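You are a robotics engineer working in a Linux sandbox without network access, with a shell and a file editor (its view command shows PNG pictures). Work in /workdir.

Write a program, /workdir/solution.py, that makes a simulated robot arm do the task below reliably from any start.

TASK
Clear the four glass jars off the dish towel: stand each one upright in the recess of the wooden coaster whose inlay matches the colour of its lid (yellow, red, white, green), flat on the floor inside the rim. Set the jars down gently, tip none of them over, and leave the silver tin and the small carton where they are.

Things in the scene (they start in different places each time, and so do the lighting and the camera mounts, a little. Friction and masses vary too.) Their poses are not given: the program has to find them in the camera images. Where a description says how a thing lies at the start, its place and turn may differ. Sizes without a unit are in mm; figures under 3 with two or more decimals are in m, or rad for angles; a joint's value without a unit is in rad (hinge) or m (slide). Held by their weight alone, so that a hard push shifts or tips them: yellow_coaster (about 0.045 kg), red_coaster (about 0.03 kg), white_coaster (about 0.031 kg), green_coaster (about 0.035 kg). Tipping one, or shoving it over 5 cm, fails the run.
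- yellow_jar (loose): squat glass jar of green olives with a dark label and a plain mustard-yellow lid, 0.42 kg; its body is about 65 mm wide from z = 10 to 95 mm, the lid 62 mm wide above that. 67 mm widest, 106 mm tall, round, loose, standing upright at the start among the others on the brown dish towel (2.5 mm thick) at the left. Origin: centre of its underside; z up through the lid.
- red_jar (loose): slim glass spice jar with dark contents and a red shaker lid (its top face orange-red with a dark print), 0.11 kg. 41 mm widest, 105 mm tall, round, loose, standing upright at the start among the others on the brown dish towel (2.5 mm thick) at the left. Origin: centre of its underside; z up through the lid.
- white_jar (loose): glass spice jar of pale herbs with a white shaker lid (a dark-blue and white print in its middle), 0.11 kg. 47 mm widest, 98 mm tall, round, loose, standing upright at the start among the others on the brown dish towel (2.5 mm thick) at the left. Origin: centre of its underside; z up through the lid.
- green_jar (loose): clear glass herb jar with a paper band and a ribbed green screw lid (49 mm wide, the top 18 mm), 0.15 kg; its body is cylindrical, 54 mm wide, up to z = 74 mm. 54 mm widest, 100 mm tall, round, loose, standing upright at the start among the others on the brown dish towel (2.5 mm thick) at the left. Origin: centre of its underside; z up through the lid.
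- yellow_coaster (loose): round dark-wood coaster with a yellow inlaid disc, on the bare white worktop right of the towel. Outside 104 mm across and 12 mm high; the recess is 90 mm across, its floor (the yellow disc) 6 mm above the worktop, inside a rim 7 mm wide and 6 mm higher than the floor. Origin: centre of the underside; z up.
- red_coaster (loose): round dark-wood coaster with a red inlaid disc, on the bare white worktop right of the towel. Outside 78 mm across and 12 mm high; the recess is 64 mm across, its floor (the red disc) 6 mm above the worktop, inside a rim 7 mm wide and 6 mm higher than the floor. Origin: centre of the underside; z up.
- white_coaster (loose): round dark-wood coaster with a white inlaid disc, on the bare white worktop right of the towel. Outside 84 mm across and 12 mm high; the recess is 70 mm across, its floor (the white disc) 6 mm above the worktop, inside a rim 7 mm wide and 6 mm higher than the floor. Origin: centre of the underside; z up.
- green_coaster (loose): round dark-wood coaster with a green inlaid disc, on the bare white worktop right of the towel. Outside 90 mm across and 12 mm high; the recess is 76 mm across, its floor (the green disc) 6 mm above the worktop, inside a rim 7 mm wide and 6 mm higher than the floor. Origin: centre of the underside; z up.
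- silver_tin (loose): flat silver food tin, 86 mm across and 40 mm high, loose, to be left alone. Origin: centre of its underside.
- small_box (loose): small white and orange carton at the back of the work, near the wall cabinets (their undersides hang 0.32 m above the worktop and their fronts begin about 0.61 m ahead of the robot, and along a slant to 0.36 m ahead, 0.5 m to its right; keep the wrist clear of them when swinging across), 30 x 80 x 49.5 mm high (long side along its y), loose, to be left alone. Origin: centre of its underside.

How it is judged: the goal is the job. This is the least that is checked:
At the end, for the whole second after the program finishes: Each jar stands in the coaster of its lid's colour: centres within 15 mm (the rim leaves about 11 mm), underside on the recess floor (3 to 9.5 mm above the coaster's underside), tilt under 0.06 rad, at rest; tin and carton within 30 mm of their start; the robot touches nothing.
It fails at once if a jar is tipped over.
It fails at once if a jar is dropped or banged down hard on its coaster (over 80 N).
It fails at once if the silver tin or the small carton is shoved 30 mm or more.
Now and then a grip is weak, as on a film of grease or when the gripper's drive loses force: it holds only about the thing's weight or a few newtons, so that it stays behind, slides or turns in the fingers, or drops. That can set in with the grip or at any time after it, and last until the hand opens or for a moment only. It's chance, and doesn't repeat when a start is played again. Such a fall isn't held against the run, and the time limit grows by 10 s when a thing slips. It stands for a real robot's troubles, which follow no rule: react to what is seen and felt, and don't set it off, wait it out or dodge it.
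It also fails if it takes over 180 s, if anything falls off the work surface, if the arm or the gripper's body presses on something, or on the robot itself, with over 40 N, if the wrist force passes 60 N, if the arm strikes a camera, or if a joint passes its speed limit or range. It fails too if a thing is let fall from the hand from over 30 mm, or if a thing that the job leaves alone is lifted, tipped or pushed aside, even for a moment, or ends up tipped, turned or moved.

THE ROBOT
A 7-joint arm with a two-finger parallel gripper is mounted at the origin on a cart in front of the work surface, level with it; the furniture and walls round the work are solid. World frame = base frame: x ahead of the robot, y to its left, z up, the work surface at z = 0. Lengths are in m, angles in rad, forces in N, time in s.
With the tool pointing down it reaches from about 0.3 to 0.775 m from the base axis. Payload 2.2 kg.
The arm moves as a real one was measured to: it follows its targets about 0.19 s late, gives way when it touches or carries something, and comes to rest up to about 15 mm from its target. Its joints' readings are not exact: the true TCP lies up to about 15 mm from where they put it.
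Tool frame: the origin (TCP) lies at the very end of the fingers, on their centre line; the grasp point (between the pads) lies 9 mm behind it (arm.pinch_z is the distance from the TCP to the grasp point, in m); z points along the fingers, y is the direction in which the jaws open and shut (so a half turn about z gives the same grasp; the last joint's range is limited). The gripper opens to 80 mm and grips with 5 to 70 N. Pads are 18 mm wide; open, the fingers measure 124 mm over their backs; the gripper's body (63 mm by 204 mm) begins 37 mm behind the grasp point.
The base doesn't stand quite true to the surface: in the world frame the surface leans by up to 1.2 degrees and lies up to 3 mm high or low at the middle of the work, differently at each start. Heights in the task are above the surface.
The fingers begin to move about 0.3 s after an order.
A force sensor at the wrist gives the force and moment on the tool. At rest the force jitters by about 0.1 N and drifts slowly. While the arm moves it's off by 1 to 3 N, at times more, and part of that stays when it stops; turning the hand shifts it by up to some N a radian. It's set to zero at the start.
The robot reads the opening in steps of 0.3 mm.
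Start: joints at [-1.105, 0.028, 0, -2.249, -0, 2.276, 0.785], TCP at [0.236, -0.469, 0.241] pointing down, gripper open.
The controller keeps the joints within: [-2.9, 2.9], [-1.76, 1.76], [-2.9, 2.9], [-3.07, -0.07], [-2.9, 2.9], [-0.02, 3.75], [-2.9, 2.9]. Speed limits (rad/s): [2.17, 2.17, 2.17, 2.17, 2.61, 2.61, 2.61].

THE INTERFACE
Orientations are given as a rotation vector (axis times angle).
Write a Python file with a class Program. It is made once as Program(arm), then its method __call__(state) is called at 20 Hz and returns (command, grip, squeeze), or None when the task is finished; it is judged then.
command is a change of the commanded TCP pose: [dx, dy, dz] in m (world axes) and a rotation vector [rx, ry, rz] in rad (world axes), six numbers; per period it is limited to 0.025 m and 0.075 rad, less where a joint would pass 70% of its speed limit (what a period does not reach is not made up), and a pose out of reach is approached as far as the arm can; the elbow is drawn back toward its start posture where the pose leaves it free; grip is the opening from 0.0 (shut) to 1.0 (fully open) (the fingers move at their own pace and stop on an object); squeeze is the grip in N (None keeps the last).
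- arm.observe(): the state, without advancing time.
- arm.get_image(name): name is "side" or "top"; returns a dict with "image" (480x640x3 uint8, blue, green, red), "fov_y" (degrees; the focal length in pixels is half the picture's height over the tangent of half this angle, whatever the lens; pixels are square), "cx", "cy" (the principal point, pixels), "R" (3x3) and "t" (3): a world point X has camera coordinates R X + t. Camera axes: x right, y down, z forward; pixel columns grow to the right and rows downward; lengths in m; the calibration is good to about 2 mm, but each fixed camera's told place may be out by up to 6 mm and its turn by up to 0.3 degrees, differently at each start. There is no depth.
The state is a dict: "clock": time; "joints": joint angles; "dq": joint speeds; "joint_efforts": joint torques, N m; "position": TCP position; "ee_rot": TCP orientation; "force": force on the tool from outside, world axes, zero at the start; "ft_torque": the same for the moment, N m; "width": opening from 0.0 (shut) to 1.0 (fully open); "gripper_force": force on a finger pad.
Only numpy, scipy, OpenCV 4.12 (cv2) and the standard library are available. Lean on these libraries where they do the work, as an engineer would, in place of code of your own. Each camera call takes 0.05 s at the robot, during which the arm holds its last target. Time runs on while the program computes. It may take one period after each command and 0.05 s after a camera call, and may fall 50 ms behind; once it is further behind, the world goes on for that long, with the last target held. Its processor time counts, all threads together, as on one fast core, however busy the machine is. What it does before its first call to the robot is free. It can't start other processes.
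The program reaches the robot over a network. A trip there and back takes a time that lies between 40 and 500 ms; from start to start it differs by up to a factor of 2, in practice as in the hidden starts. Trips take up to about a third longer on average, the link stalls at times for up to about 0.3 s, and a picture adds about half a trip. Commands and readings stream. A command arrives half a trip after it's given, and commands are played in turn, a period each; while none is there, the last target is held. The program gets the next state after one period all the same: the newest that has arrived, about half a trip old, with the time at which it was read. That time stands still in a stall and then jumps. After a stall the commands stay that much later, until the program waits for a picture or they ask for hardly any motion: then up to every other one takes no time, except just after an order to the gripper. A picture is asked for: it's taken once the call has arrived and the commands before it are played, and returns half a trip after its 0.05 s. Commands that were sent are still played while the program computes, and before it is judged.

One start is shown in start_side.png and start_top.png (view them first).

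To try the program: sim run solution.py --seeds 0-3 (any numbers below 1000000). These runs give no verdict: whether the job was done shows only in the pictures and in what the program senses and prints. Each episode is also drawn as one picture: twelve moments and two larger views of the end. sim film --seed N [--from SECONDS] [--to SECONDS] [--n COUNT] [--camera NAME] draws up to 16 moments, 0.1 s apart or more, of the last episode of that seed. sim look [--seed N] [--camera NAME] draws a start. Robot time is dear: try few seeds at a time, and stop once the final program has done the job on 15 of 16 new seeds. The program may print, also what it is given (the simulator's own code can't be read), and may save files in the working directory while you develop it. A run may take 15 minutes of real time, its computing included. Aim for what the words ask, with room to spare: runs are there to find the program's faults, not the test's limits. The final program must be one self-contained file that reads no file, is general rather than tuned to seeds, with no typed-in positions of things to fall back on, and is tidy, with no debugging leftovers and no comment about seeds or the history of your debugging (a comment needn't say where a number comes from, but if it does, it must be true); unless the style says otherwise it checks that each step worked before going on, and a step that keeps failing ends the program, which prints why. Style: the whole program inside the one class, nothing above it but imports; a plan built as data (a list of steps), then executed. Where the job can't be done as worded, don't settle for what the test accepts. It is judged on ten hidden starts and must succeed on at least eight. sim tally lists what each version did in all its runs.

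View /workdir/start_side.png

View /workdir/start_top.png

```bash
cd /workdir; ls -la; sim --help; sim run --help; sim look --help; sim film --help; nproc; python3 -V
```

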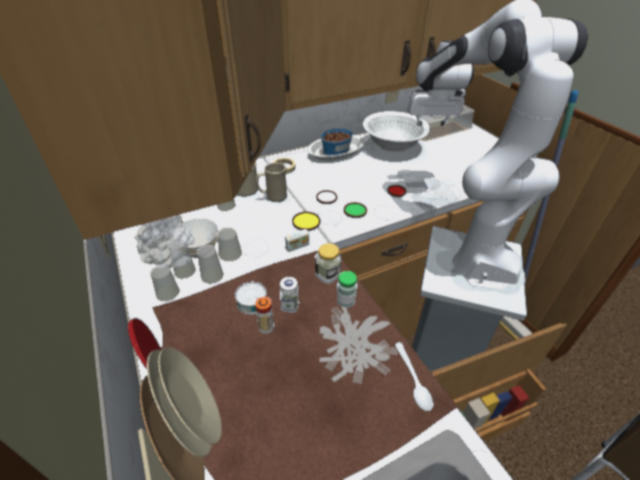

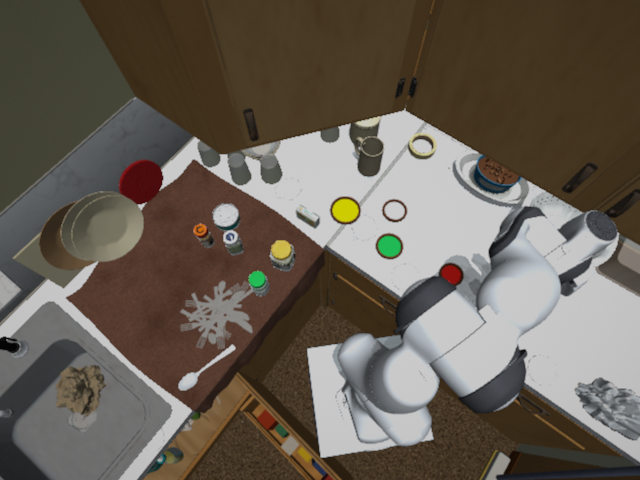

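```text
total 716
drwxr-xr-x  3 agent agent   4096 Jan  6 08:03 .
drwxr-xr-x 23 root  root    4096 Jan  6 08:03 ..
drwxr-xr-x  2 agent agent   4096 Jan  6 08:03 pics
-rw-r--r--  1 agent agent 340690 Jan  1  1970 start_side.png
-rw-r--r--  1 agent agent 373484 Jan  1  1970 start_top.png
usage: sim [-h] {run,look,film,tally} ...

positional arguments:
  {run,look,film,tally}

options:
  -h, --help            show this help message and exit
usage: sim run [-h] [--seeds SEEDS] [--film] program

positional arguments:
  program

options:
  -h, --help     show this help message and exit
  --seeds SEEDS
  --film
usage: sim look [-h] [--seed SEED] [--camera CAMERA]

options:
  -h, --help       show this help message and exit
  --seed SEED
  --camera CAMERA
usage: sim film [-h] [--seed SEED] [--from START] [--to STOP] [--n N]
                [--camera CAMERA]

options:
  -h, --help       show this help message and exit
  --seed SEED
  --from START
  --to STOP
  --n N
  --camera CAMERA
4
Python 3.13.15
```

```bash
cd /workdir; mkdir -p data; cat > probe.py <<'E'
import numpy as np, cv2, pickle, time
class Program:
    def __init__(s, arm):
        s.arm=arm
        print([a for a in dir(arm) if not a.startswith('_')], arm.pinch_z)
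    def __call__(s, st):
        print(st)
        d={}
        for n in ('side','top'):
            d[n]=s.arm.get_image(n)
            print(n,{k:v for k,v in d[n].items() if k!='image'}, -np.array(d[n]['R']).T@d[n]['t'], s.arm.observe()['clock'])
        pickle.dump(d,open('/workdir/data/p_%d.pkl'%(time.time()*1000),'wb'))
        return None
E
sim run probe.py --seeds 0-1; ls data pics; for s in 2 3 4 5; do sim look --seed $s; done; ls pics
```

```text
seed 0: ran (2.13 s)
  peaks (forces smoothed over 0.04 s; joint_speed as a share of its limit): {'wrist_N': 0.05, 'joint_speed': 0.0}
  printed:
    ['PlanningError', 'get_image', 'observe', 'pinch_z'] 0.0088
    {'clock': 0.0, 'joints': array([-1.10506448e+00,  2.66873341e-02,  1.11081353e-04, -2.24810441e+00,
           -1.26003551e-07,  2.27646328e+00,  7.85406414e-01]), 'dq': array([-0.00285478, -0.00092122, -0.00234848,  0.00047195,  0.00176368,
            0.0038577 ,  0.00031266]), 'joint_efforts': array([ -0.15384078, -28.66251335,  -0.10070833,  20.76933962,
             0.47676759,   2.22278587,  -0.03437732]), 'position': array([ 0.23598717, -0.46939481,  0.241969  ]), 'ee_rot': array([ 2.67345662e+00, -1.64825165e+00,  2.23677222e-03]), 'force': array([0., 0., 0.]), 'ft_torque': array([-0.00190081, -0.00122952, -0.00285913]), 'gripper_force': 0.0, 'width': 0.9994285714285716}
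    side {'fov_y': 62.06691839594931, 'cx': 324.61793502435313, 'cy': 239.02444488166944, 'R': array([[-0.9661497 , -0.25767308, -0.01262272],
           [-0.15903677,  0.63340918, -0.75729791],
           [ 0.20313063, -0.72965567, -0.65294758]]), 't': array([0.46401054, 0.07788539, 1.2900725 ])} [0.19863704 1.01153842 0.90718923] 0.2667
    top {'fov_y': 58.60571462078274, 'cx': 323.9775918959745, 'cy': 241.96183927674033, 'R': array([[-0.15876353, -0.98728102, -0.00838661],
           [-0.90719827,  0.14922687, -0.39334799],
           [ 0.38959651, -0.054841  , -0.91935142]]), 't': array([0.14604053, 0.4491801 , 1.22402285])} [-0.04619371  0.14427994  1.30321601] 0.7167
seed 1: ran (1.97 s)
  peaks (forces smoothed over 0.04 s; joint_speed as a share of its limit): {'wrist_N': 0.05, 'joint_speed': 0.0}
  printed:
    ['PlanningError', 'get_image', 'observe', 'pinch_z'] 0.0088
    {'clock': 0.0, 'joints': array([-1.10509925e+00,  2.66886738e-02,  1.00888501e-04, -2.24811031e+00,
            1.18888335e-06,  2.27647342e+00,  7.85398266e-01]), 'dq': array([-0.00242214,  0.00027933,  0.00285923,  0.00254173,  0.00170317,
            0.00199776,  0.00120188]), 'joint_efforts': array([  0.444409  , -28.73198423,   0.48246776,  20.74154288,
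             0.47648128,   2.21800474,  -0.03532027]), 'position': array([ 0.23596605, -0.4694051 ,  0.24196663]), 'ee_rot': array([ 2.67342478e+00, -1.64830149e+00,  2.24121966e-03]), 'force': array([0., 0., 0.]), 'ft_torque': array([ 0.00282141, -0.00645526,  0.00190986]), 'gripper_force': 0.0, 'width': 0.9994285714285716}
    side {'fov_y': 62.06691839594931, 'cx': 324.61793502435313, 'cy': 239.02444488166944, 'R': array([[-0.97073573, -0.23989872,  0.01098827],
           [-0.16595092,  0.63703102, -0.75276276],
           [ 0.17358695, -0.73255722, -0.65820019]]), 't': array([0.46076654, 0.07624769, 1.31813676])} [0.23112458 1.02757576 0.91993126] 0.225
    top {'fov_y': 58.60571462078274, 'cx': 323.9775918959745, 'cy': 241.96183927674033, 'R': array([[-0.20994596, -0.97769591, -0.00578014],
           [-0.91148926,  0.19786096, -0.36060832],
           [ 0.35370894, -0.07043972, -0.93269943]]), 't': array([0.1483851 , 0.41720824, 1.23488997])} [-0.02535794  0.14951159  1.30308762] 0.5667
2 run
data:
p_1799222640167.pkl
p_1799222640346.pkl

pics:
picture: /workdir/pics/look_1.png
picture: /workdir/pics/look_2.png
picture: /workdir/pics/look_3.png
picture: /workdir/pics/look_4.png
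look_1.png
look_2.png
look_3.png
look_4.png
```

View /workdir/pics/look_1.png

View /workdir/pics/look_2.png

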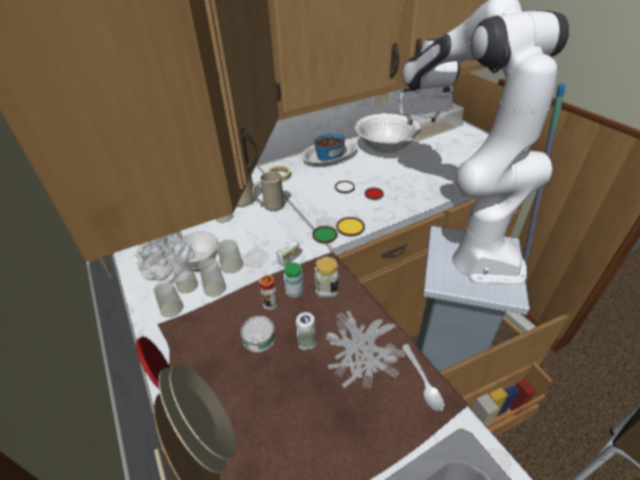

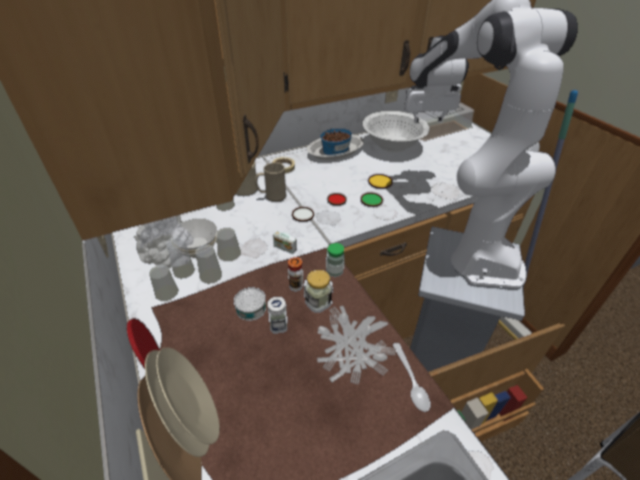

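```bash
cd /workdir; sed -i '/print(/d' probe.py; cat probe.py; for s in 2 3 4 5 6 7 8 9 10 11; do sim run probe.py --seeds $s | head -1; done; ls data
cat > ortho.py <<'E'
import numpy as np,cv2,pickle,glob
def proj(c,P):
    f=240/np.tan(np.radians(c['fov_y'])/2); q=P@c['R'].T+c['t']
    return np.stack([f*q[...,0]/q[...,2]+c['cx'],f*q[...,1]/q[...,2]+c['cy']],-1)
def ortho(c,z,x0=.2,x1=.8,y0=-.5,y1=.6,r=.001):
    X,Y=np.meshgrid(np.arange(x1,x0,-r),np.arange(y1,y0,-r),indexing='ij')
    uv=proj(c,np.stack([X,Y,X*0+z],-1)).astype('f4')
    return cv2.remap(c['image'],uv[...,0],uv[...,1],cv2.INTER_CUBIC)
if __name__=='__main__':
    fs=sorted(glob.glob('data/p_*.pkl'))
    D=[pickle.load(open(f,'rb')) for f in fs]
    for n in ('top','side'):
        ims=[ortho(d[n],0.006,r=.002) for d in D]
        cv2.imwrite(f'o_{n}.png',np.vstack([np.hstack(ims[i:i+3]) for i in range(0,12,3)]))
    im=np.vstack([ortho(D[0]['top'],0),ortho(D[0]['side'],0)])
    for k in (0,600):
        for i in range(0,1100,100): cv2.line(im,(i,k),(i,k+600),(255,0,0)); cv2.putText(im,'%.1f'%(.6-i/1000),(i,k+12),0,.4,(0,255,255))
        for i in range(0,600,100): cv2.line(im,(0,i+k),(1100,i+k),(255,0,0)); cv2.putText(im,'%.1f'%(.8-i/1000),(0,i+k+24),0,.4,(0,255,255))
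    cv2.imwrite('o1.png',im)
E
python3 ortho.py
```

View /workdir/o_top.png

View /workdir/o1.png

```text
import numpy as np, cv2, pickle, time
class Program:
    def __init__(s, arm):
        s.arm=arm
    def __call__(s, st):
        d={}
        for n in ('side','top'):
            d[n]=s.arm.get_image(n)
        pickle.dump(d,open('/workdir/data/p_%d.pkl'%(time.time()*1000),'wb'))
        return None
seed 2: ran (2.09 s)
seed 3: ran (2.05 s)
seed 4: ran (1.92 s)
seed 5: ran (2.34 s)
seed 6: ran (2.23 s)
seed 7: ran (1.87 s)
seed 8: ran (1.89 s)
seed 9: ran (1.82 s)
seed 10: ran (2.12 s)
seed 11: ran (1.83 s)
p_1799222640167.pkl
p_1799222640346.pkl
p_1799222685575.pkl
p_1799222689768.pkl
p_1799222696034.pkl
p_1799222702280.pkl
p_1799222709740.pkl
p_1799222717830.pkl
p_1799222725729.pkl
p_1799222731954.pkl
p_1799222739672.pkl
p_1799222746559.pkl
```

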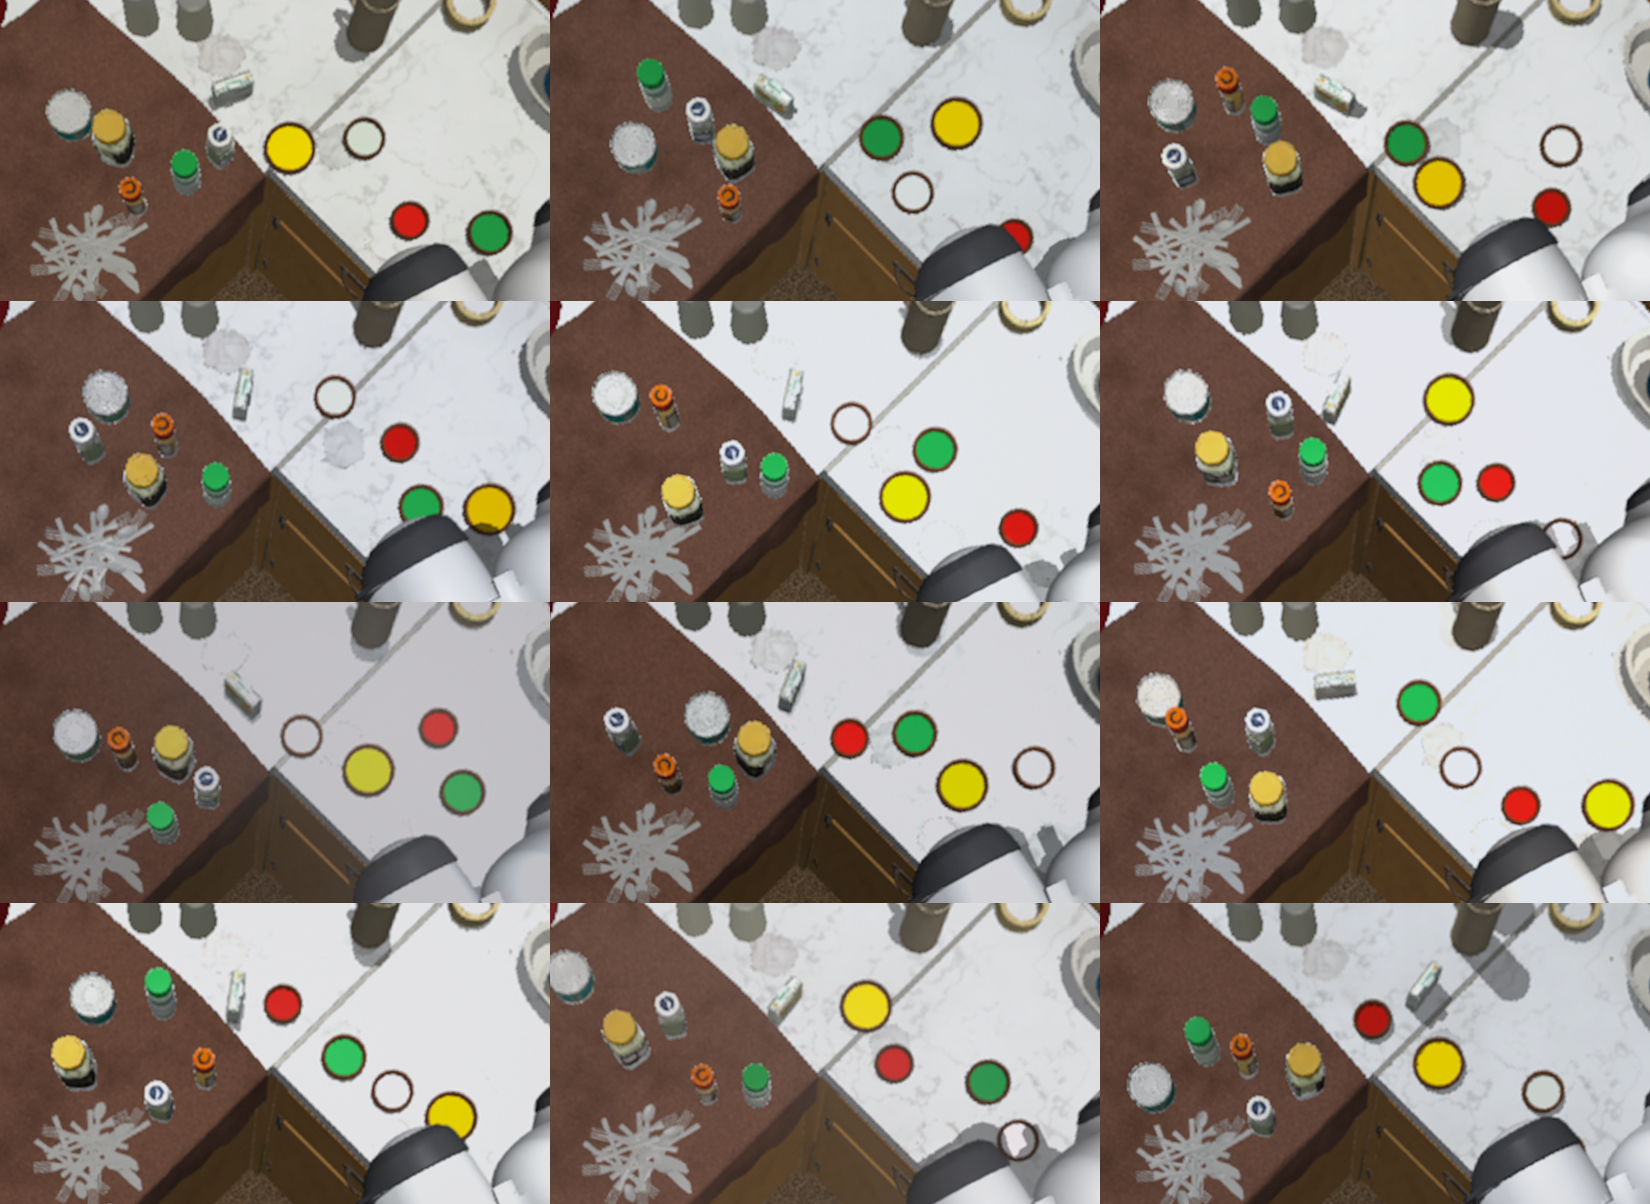

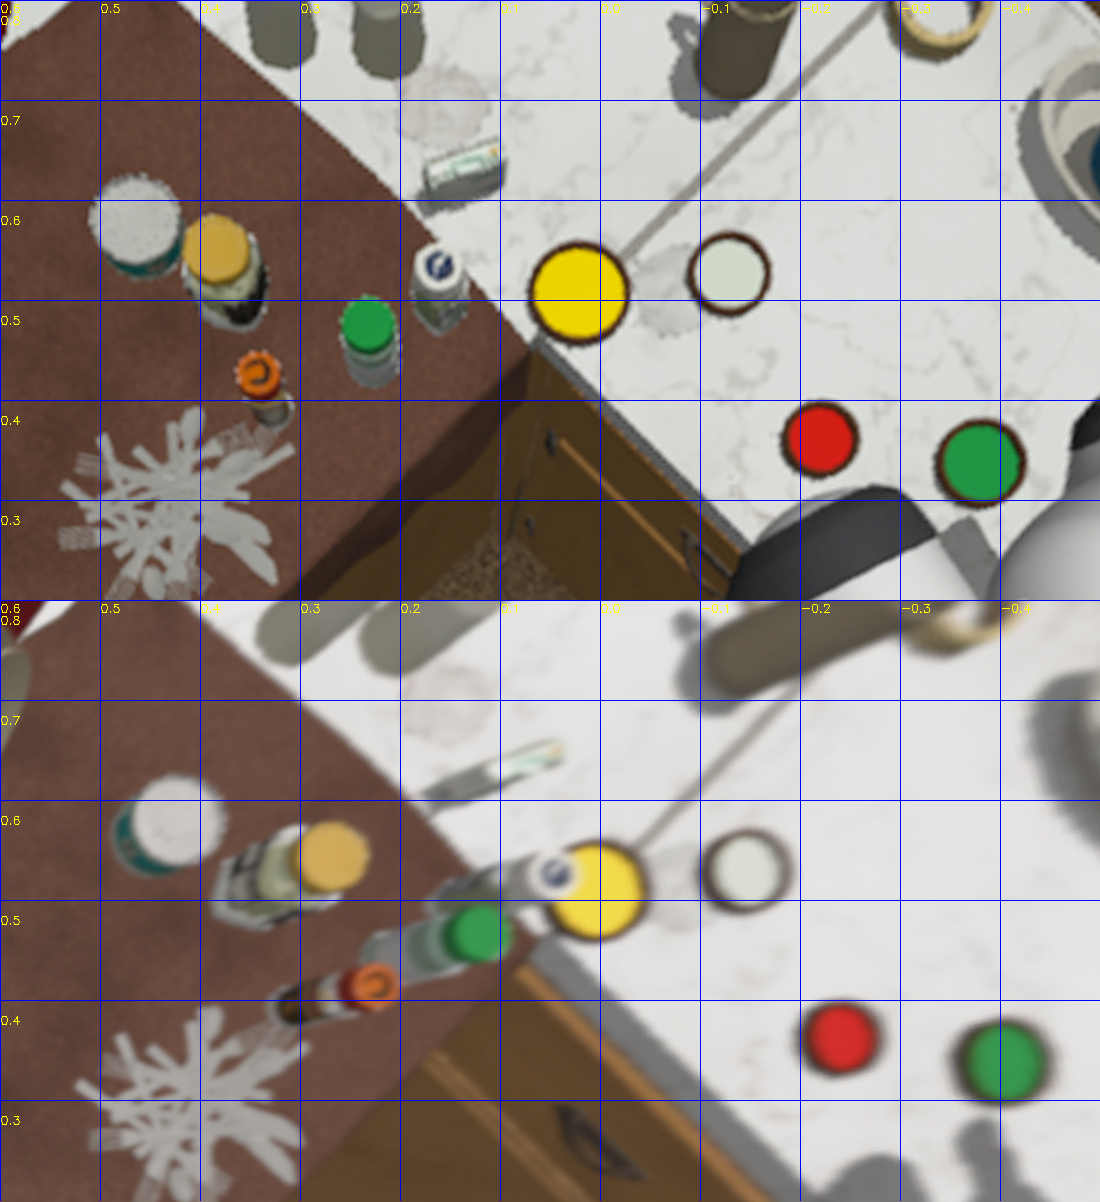

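```bash
cd /workdir; cat > t.py <<'E'
from ortho import *
D=[pickle.load(open(f,'rb')) for f in sorted(glob.glob('data/p_*.pkl'))]
im=np.vstack([ortho(D[4]['top'],0.32,x0=.3,x1=.9,y0=-.6),ortho(D[4]['side'],0.32,x0=.3,x1=.9,y0=-.6)])
for k in (0,600):
    for i in range(0,1200,100): cv2.line(im,(i,k),(i,k+600),(255,0,0)); cv2.putText(im,'%.1f'%(.6-i/1000),(i,k+12),0,.4,(0,255,255))
    for i in range(0,600,100): cv2.line(im,(0,i+k),(1200,i+k),(255,0,0)); cv2.putText(im,'%.1f'%(.9-i/1000),(0,i+k+24),0,.4,(0,255,255))
cv2.imwrite('o1.png',im)
def fk(q):
    a=[0,0,0,.0825,-.0825,0,.088]; d=[.333,0,.316,0,.384,0,0]; al=np.array([0,-1,1,1,-1,1,1])*np.pi/2
    T=np.eye(4)
    for i in range(7):
        c,s,ca,sa=np.cos(q[i]),np.sin(q[i]),np.cos(al[i]),np.sin(al[i])
        T=T@np.array([[c,-s,0,a[i]],[s*ca,c*ca,-sa,-sa*d[i]],[s*sa,c*sa,ca,ca*d[i]],[0,0,0,1]])
    return T
from scipy.spatial.transform import Rotation as Ro
T=fk([-1.10506448e+00,2.66873341e-02,1.11081353e-04,-2.24810441e+00,-1.26003551e-07,2.27646328e+00,7.85406414e-01])
print(T[:3,:3].T@(np.array([ 0.23598717, -0.46939481,  0.241969  ])-T[:3,3]), Ro.from_matrix(T[:3,:3].T@Ro.from_rotvec([ 2.67345662e+00, -1.64825165e+00,  2.23677222e-03]).as_matrix()).as_rotvec())
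print(Ro.from_rotvec([ 2.67345662e+00, -1.64825165e+00,  2.23677222e-03]).as_matrix())
cv2.imwrite('o2.png',np.hstack([cv2.resize(D[0]['side']['image'][20:180,350:510],None,fx=5,fy=5,interpolation=cv2.INTER_CUBIC),cv2.resize(D[0]['side']['image'][190:350,210:370],None,fx=5,fy=5,interpolation=cv2.INTER_CUBIC)]))
E
python3 t.py
```

View /workdir/o1.png

View /workdir/o2.png

```text
[ 6.65577971e-09 -2.82916958e-10  2.19199998e-01] [ 4.15226444e-10  5.61444288e-09 -7.85397005e-01]
[[ 4.49167068e-01 -8.93447467e-01  7.53376966e-04]
 [-8.93446221e-01 -4.49167700e-01 -1.49213907e-03]
 [ 1.67154047e-03 -2.88207374e-06 -9.99998603e-01]]
```

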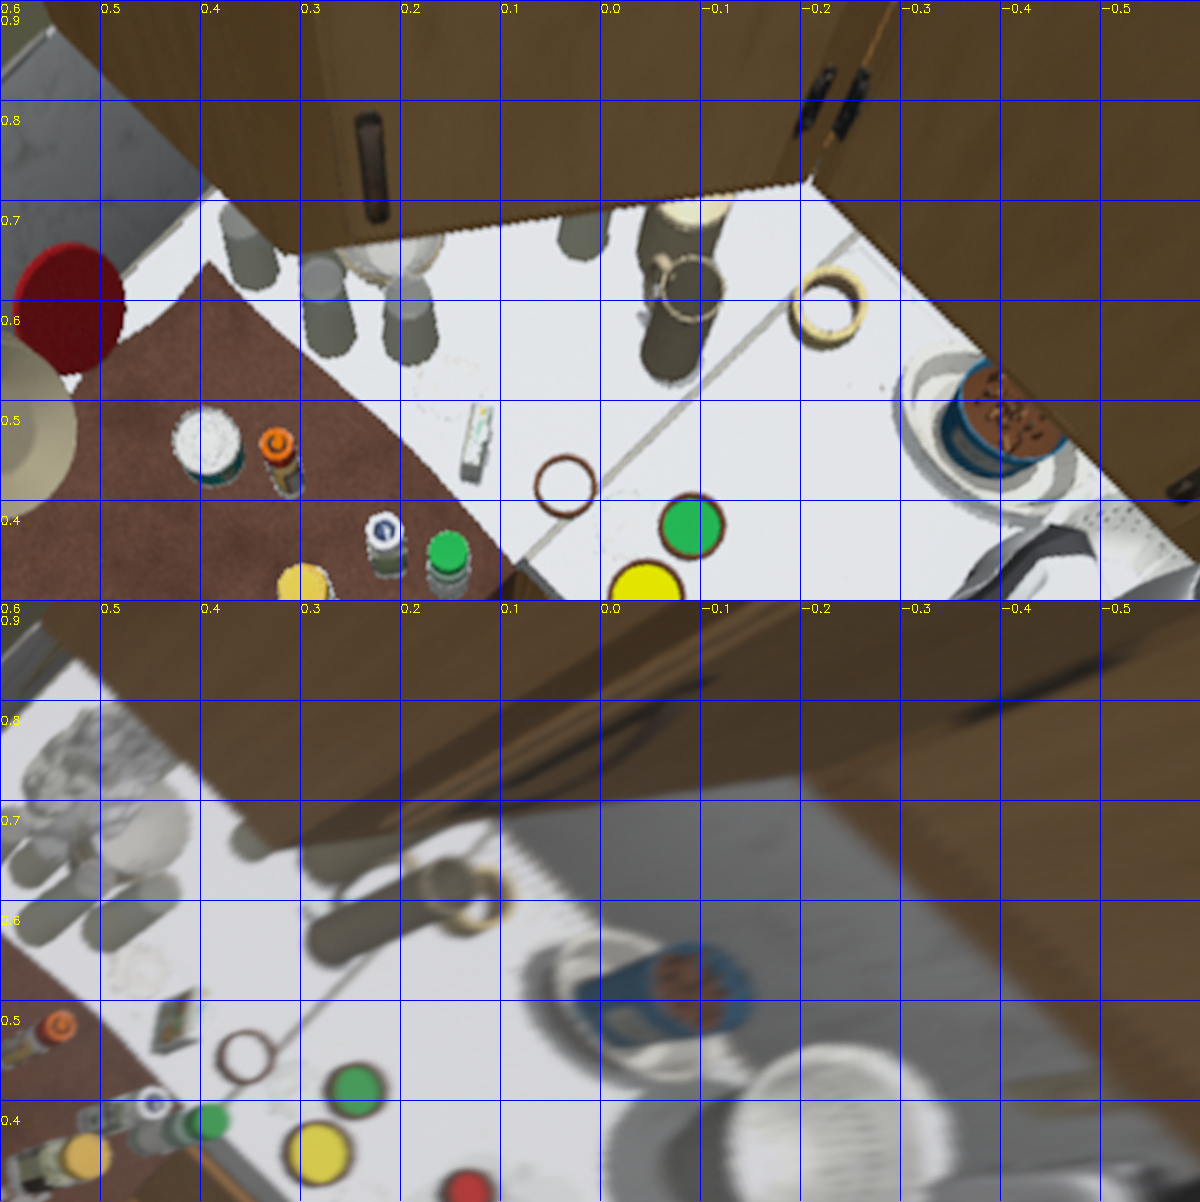

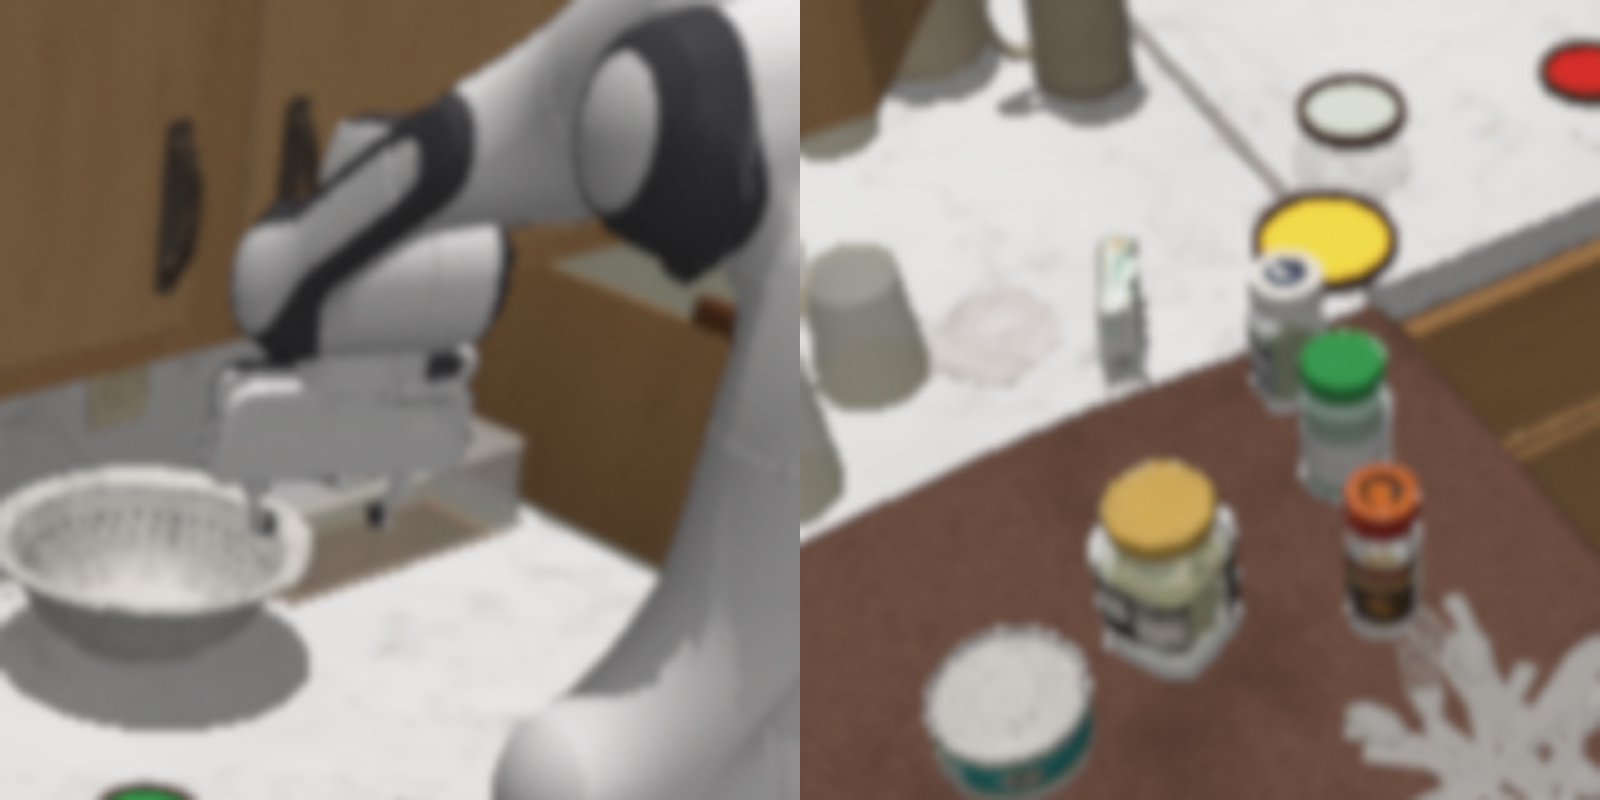

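```bash
cd /workdir; cat > exp1.py <<'E'
import numpy as np, cv2, pickle, time
from scipy.spatial.transform import Rotation as Ro
def ori(yaw,tilt=0,az=0):
    # yaw: direction of tool x ; fingers lean toward azimuth az
    return Ro.from_rotvec(tilt*np.array([np.sin(az),-np.cos(az),0]))*Ro.from_euler('z',yaw)*Ro.from_euler('x',np.pi)
class Program:
    def __init__(s, arm):
        s.arm=arm; s.g=None; s.log=[]; s.shots=[]; s.grip=1.
    def __call__(s, st):
        s.st=st
        if s.g is None:
            s.p=st['position'].copy(); s.r=Ro.from_rotvec(st['ee_rot']); s.g=s.run()
        c=next(s.g,None)
        s.log.append((dict(st),s.p.copy(),s.r.as_rotvec()))
        if c is None:
            pickle.dump((s.log,s.shots),open('/workdir/data/e_%d.pkl'%time.time(),'wb')); return None
        return c,s.grip,20
    def move(s,p,r,v=.25):
        p0,r0=s.p.copy(),s.r; w=(r*r0.inv()).as_rotvec(); p=np.array(p)
        n=int(max(np.linalg.norm(p-p0)/v,np.linalg.norm(w)/.8,.3)*1.5*20)
        for i in range(1,n+1):
            u=i/n;u=u*u*(3-2*u)
            pn=p0+u*(p-p0); rn=Ro.from_rotvec(u*w)*r0
            c=np.r_[pn-s.p,(rn*s.r.inv()).as_rotvec()]; s.p,s.r=pn,rn
            yield c
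    def wait(s,n):
        for i in range(n): yield np.zeros(6)
    def shot(s):
        d={n:s.arm.get_image(n) for n in('side','top')}; d['st']=s.arm.observe(); s.shots.append(d)
        print(round(d['st']['clock'],2),np.round((d['st']['position']-s.p)*1000,1),np.round((Ro.from_rotvec(d['st']['ee_rot'])*s.r.inv()).as_rotvec(),3),np.round(d['st']['force'],1),np.round(d['st']['joints'],2))
    def run(s):
        s.shot()
        h=np.pi/2
        for p,r,g in [((.38,-.33,.16),ori(-h,.7,.9),0),((.40,-.25,.10),ori(-.5,.7,1.0),0),((.40,-.25,.10),ori(-h),0),((.40,-.25,.10),ori(-h),1),((.5,-.05,.10),ori(-h),0),((.5,-.05,.10),ori(0),0),((.5,-.05,.10),ori(0,.7,h),0),
             ((.5,0,.19),ori(0,.7,h),0),((.45,.3,.19),ori(.5,.7,h+.5),0),((.45,.3,.17),ori(.5),0),((.45,.3,.17),ori(h),0),((.45,.3,.17),ori(h),1),((.45,.3,.19),ori(.5,.7,-h+.5),0)]:
            s.grip=g
            yield from s.move(p,r); yield from s.wait(25); s.shot()
        for k in range(5):
            yield from s.move(s.p+[.002,0,0],s.r); yield from s.wait(10); print(np.round((s.st['position']-s.p)*1000,1))
E
sim run exp1.py --seeds 0
cat > v.py <<'E'
from ortho import *
import sys
log,sh=pickle.load(open(sorted(glob.glob('data/e_*.pkl'))[-1],'rb'))
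T=[]
for d in sh:
    for n in ('side','top'):
        uv=proj(d[n],d['st']['position'])
        c=cv2.resize(cv2.getRectSubPix(d[n]['image'],(71,71),tuple(uv)),None,fx=4,fy=4,interpolation=cv2.INTER_CUBIC)
        cv2.circle(c,(142,142),2,(0,0,255),-1); T.append(c)
while len(T)%6: T.append(T[0]*0)
cv2.imwrite('o1.png',np.vstack([np.hstack(T[i:i+6]) for i in range(0,len(T),6)]))
E
python3 v.py
```

View /workdir/o1.png

```text
seed 0: ran (55.56 s)
  peaks (forces smoothed over 0.04 s; joint_speed as a share of its limit): {'wrist_N': 1.81, 'joint_speed': 0.57}
  printed:
    0.72 [-0. -0. -0.] [-0. -0.  0.] [0.  0.  0.1] [-1.11  0.03  0.   -2.25 -0.    2.28  0.79]
    4.41 [-1.3 -0.3 -2.6] [-0.024  0.007  0.016] [ 0.4 -0.2  0.8] [-1.06  0.24  0.15 -2.25  0.76  2.14  0.89]
    8.46 [0.2 0.5 3.7] [0.011 0.011 0.011] [-0.7  0.1  0.4] [-1.05  0.3   0.29 -2.35  0.82  2.27 -0.15]
    12.88 [ 1.9  0.6 -5.4] [ 0.001 -0.016  0.009] [ 0.3  0.  -0.2] [-0.51  0.2  -0.04 -2.5   0.04  2.72  1.76]
    15.43 [ 1.8  0.6 -5.4] [-0.    -0.015  0.009] [ 0.3 -0.1 -0.2] [-0.52  0.2  -0.03 -2.5   0.04  2.72  1.76]
    18.79 [-1.4 -0.3  0.3] [ 0.005 -0.017  0.007] [ 0.5 -0.5 -0.3] [-0.18  0.25  0.07 -2.41 -0.02  2.67  2.26]
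    23.98 [-0.7 -0.9  0.7] [-0.009 -0.016 -0.005] [-1.5 -0.5 -0.1] [-0.22  0.25  0.12 -2.41 -0.08  2.67  0.75]
    27.63 [-2.1 -2.  -1.4] [-0.032  0.006 -0.001] [-1.3 -0.5  0.4] [-0.59  0.39  0.3  -2.23  0.69  2.25 -0.05]
    30.63 [ 4.6 -3.3 -5.2] [-0.019 -0.004  0.007] [-1.4 -0.6  0.5] [-0.48  0.18  0.27 -2.26  0.74  2.13  0.07]
    34.66 [-1.8 -2.6  0.2] [ 0.004 -0.002  0.005] [-1.6 -1.1  0.7] [ 0.05  0.24  0.35 -2.19  0.77  2.16  0.15]
    38.03 [ 3.9  0.3 -3.1] [-0.004  0.02   0.007] [-1.5 -1.1  0. ] [ 0.47  0.21  0.11 -2.22 -0.02  2.41  0.88]
    42.16 [ 4.   1.3 -2.8] [-0.007  0.014 -0.014] [-1.  -2.  -0.2] [ 0.5   0.21  0.09 -2.22 -0.02  2.41 -0.17]
    44.73 [ 4.5  0.5 -2.8] [-0.013  0.01  -0.011] [-1.1 -2.2 -0.1] [ 0.53  0.21  0.05 -2.22 -0.02  2.41 -0.17]
    49.23 [-0.7 -2.  -0.7] [0.02  0.016 0.008] [-1.4 -1.2 -0.3] [ 0.94  0.27 -0.17 -2.1  -0.69  2.05  1.48]
    [-0.9 -2.5 -0.5]
    [-0.9 -2.7 -0.3]
    [-1.  -2.9 -0.1]
    [-1.  -3.   0.1]
    [-1.  -3.1  0.1]
seed 0 drawn, picture: /workdir/pics/film_13_0.png
1 run
```

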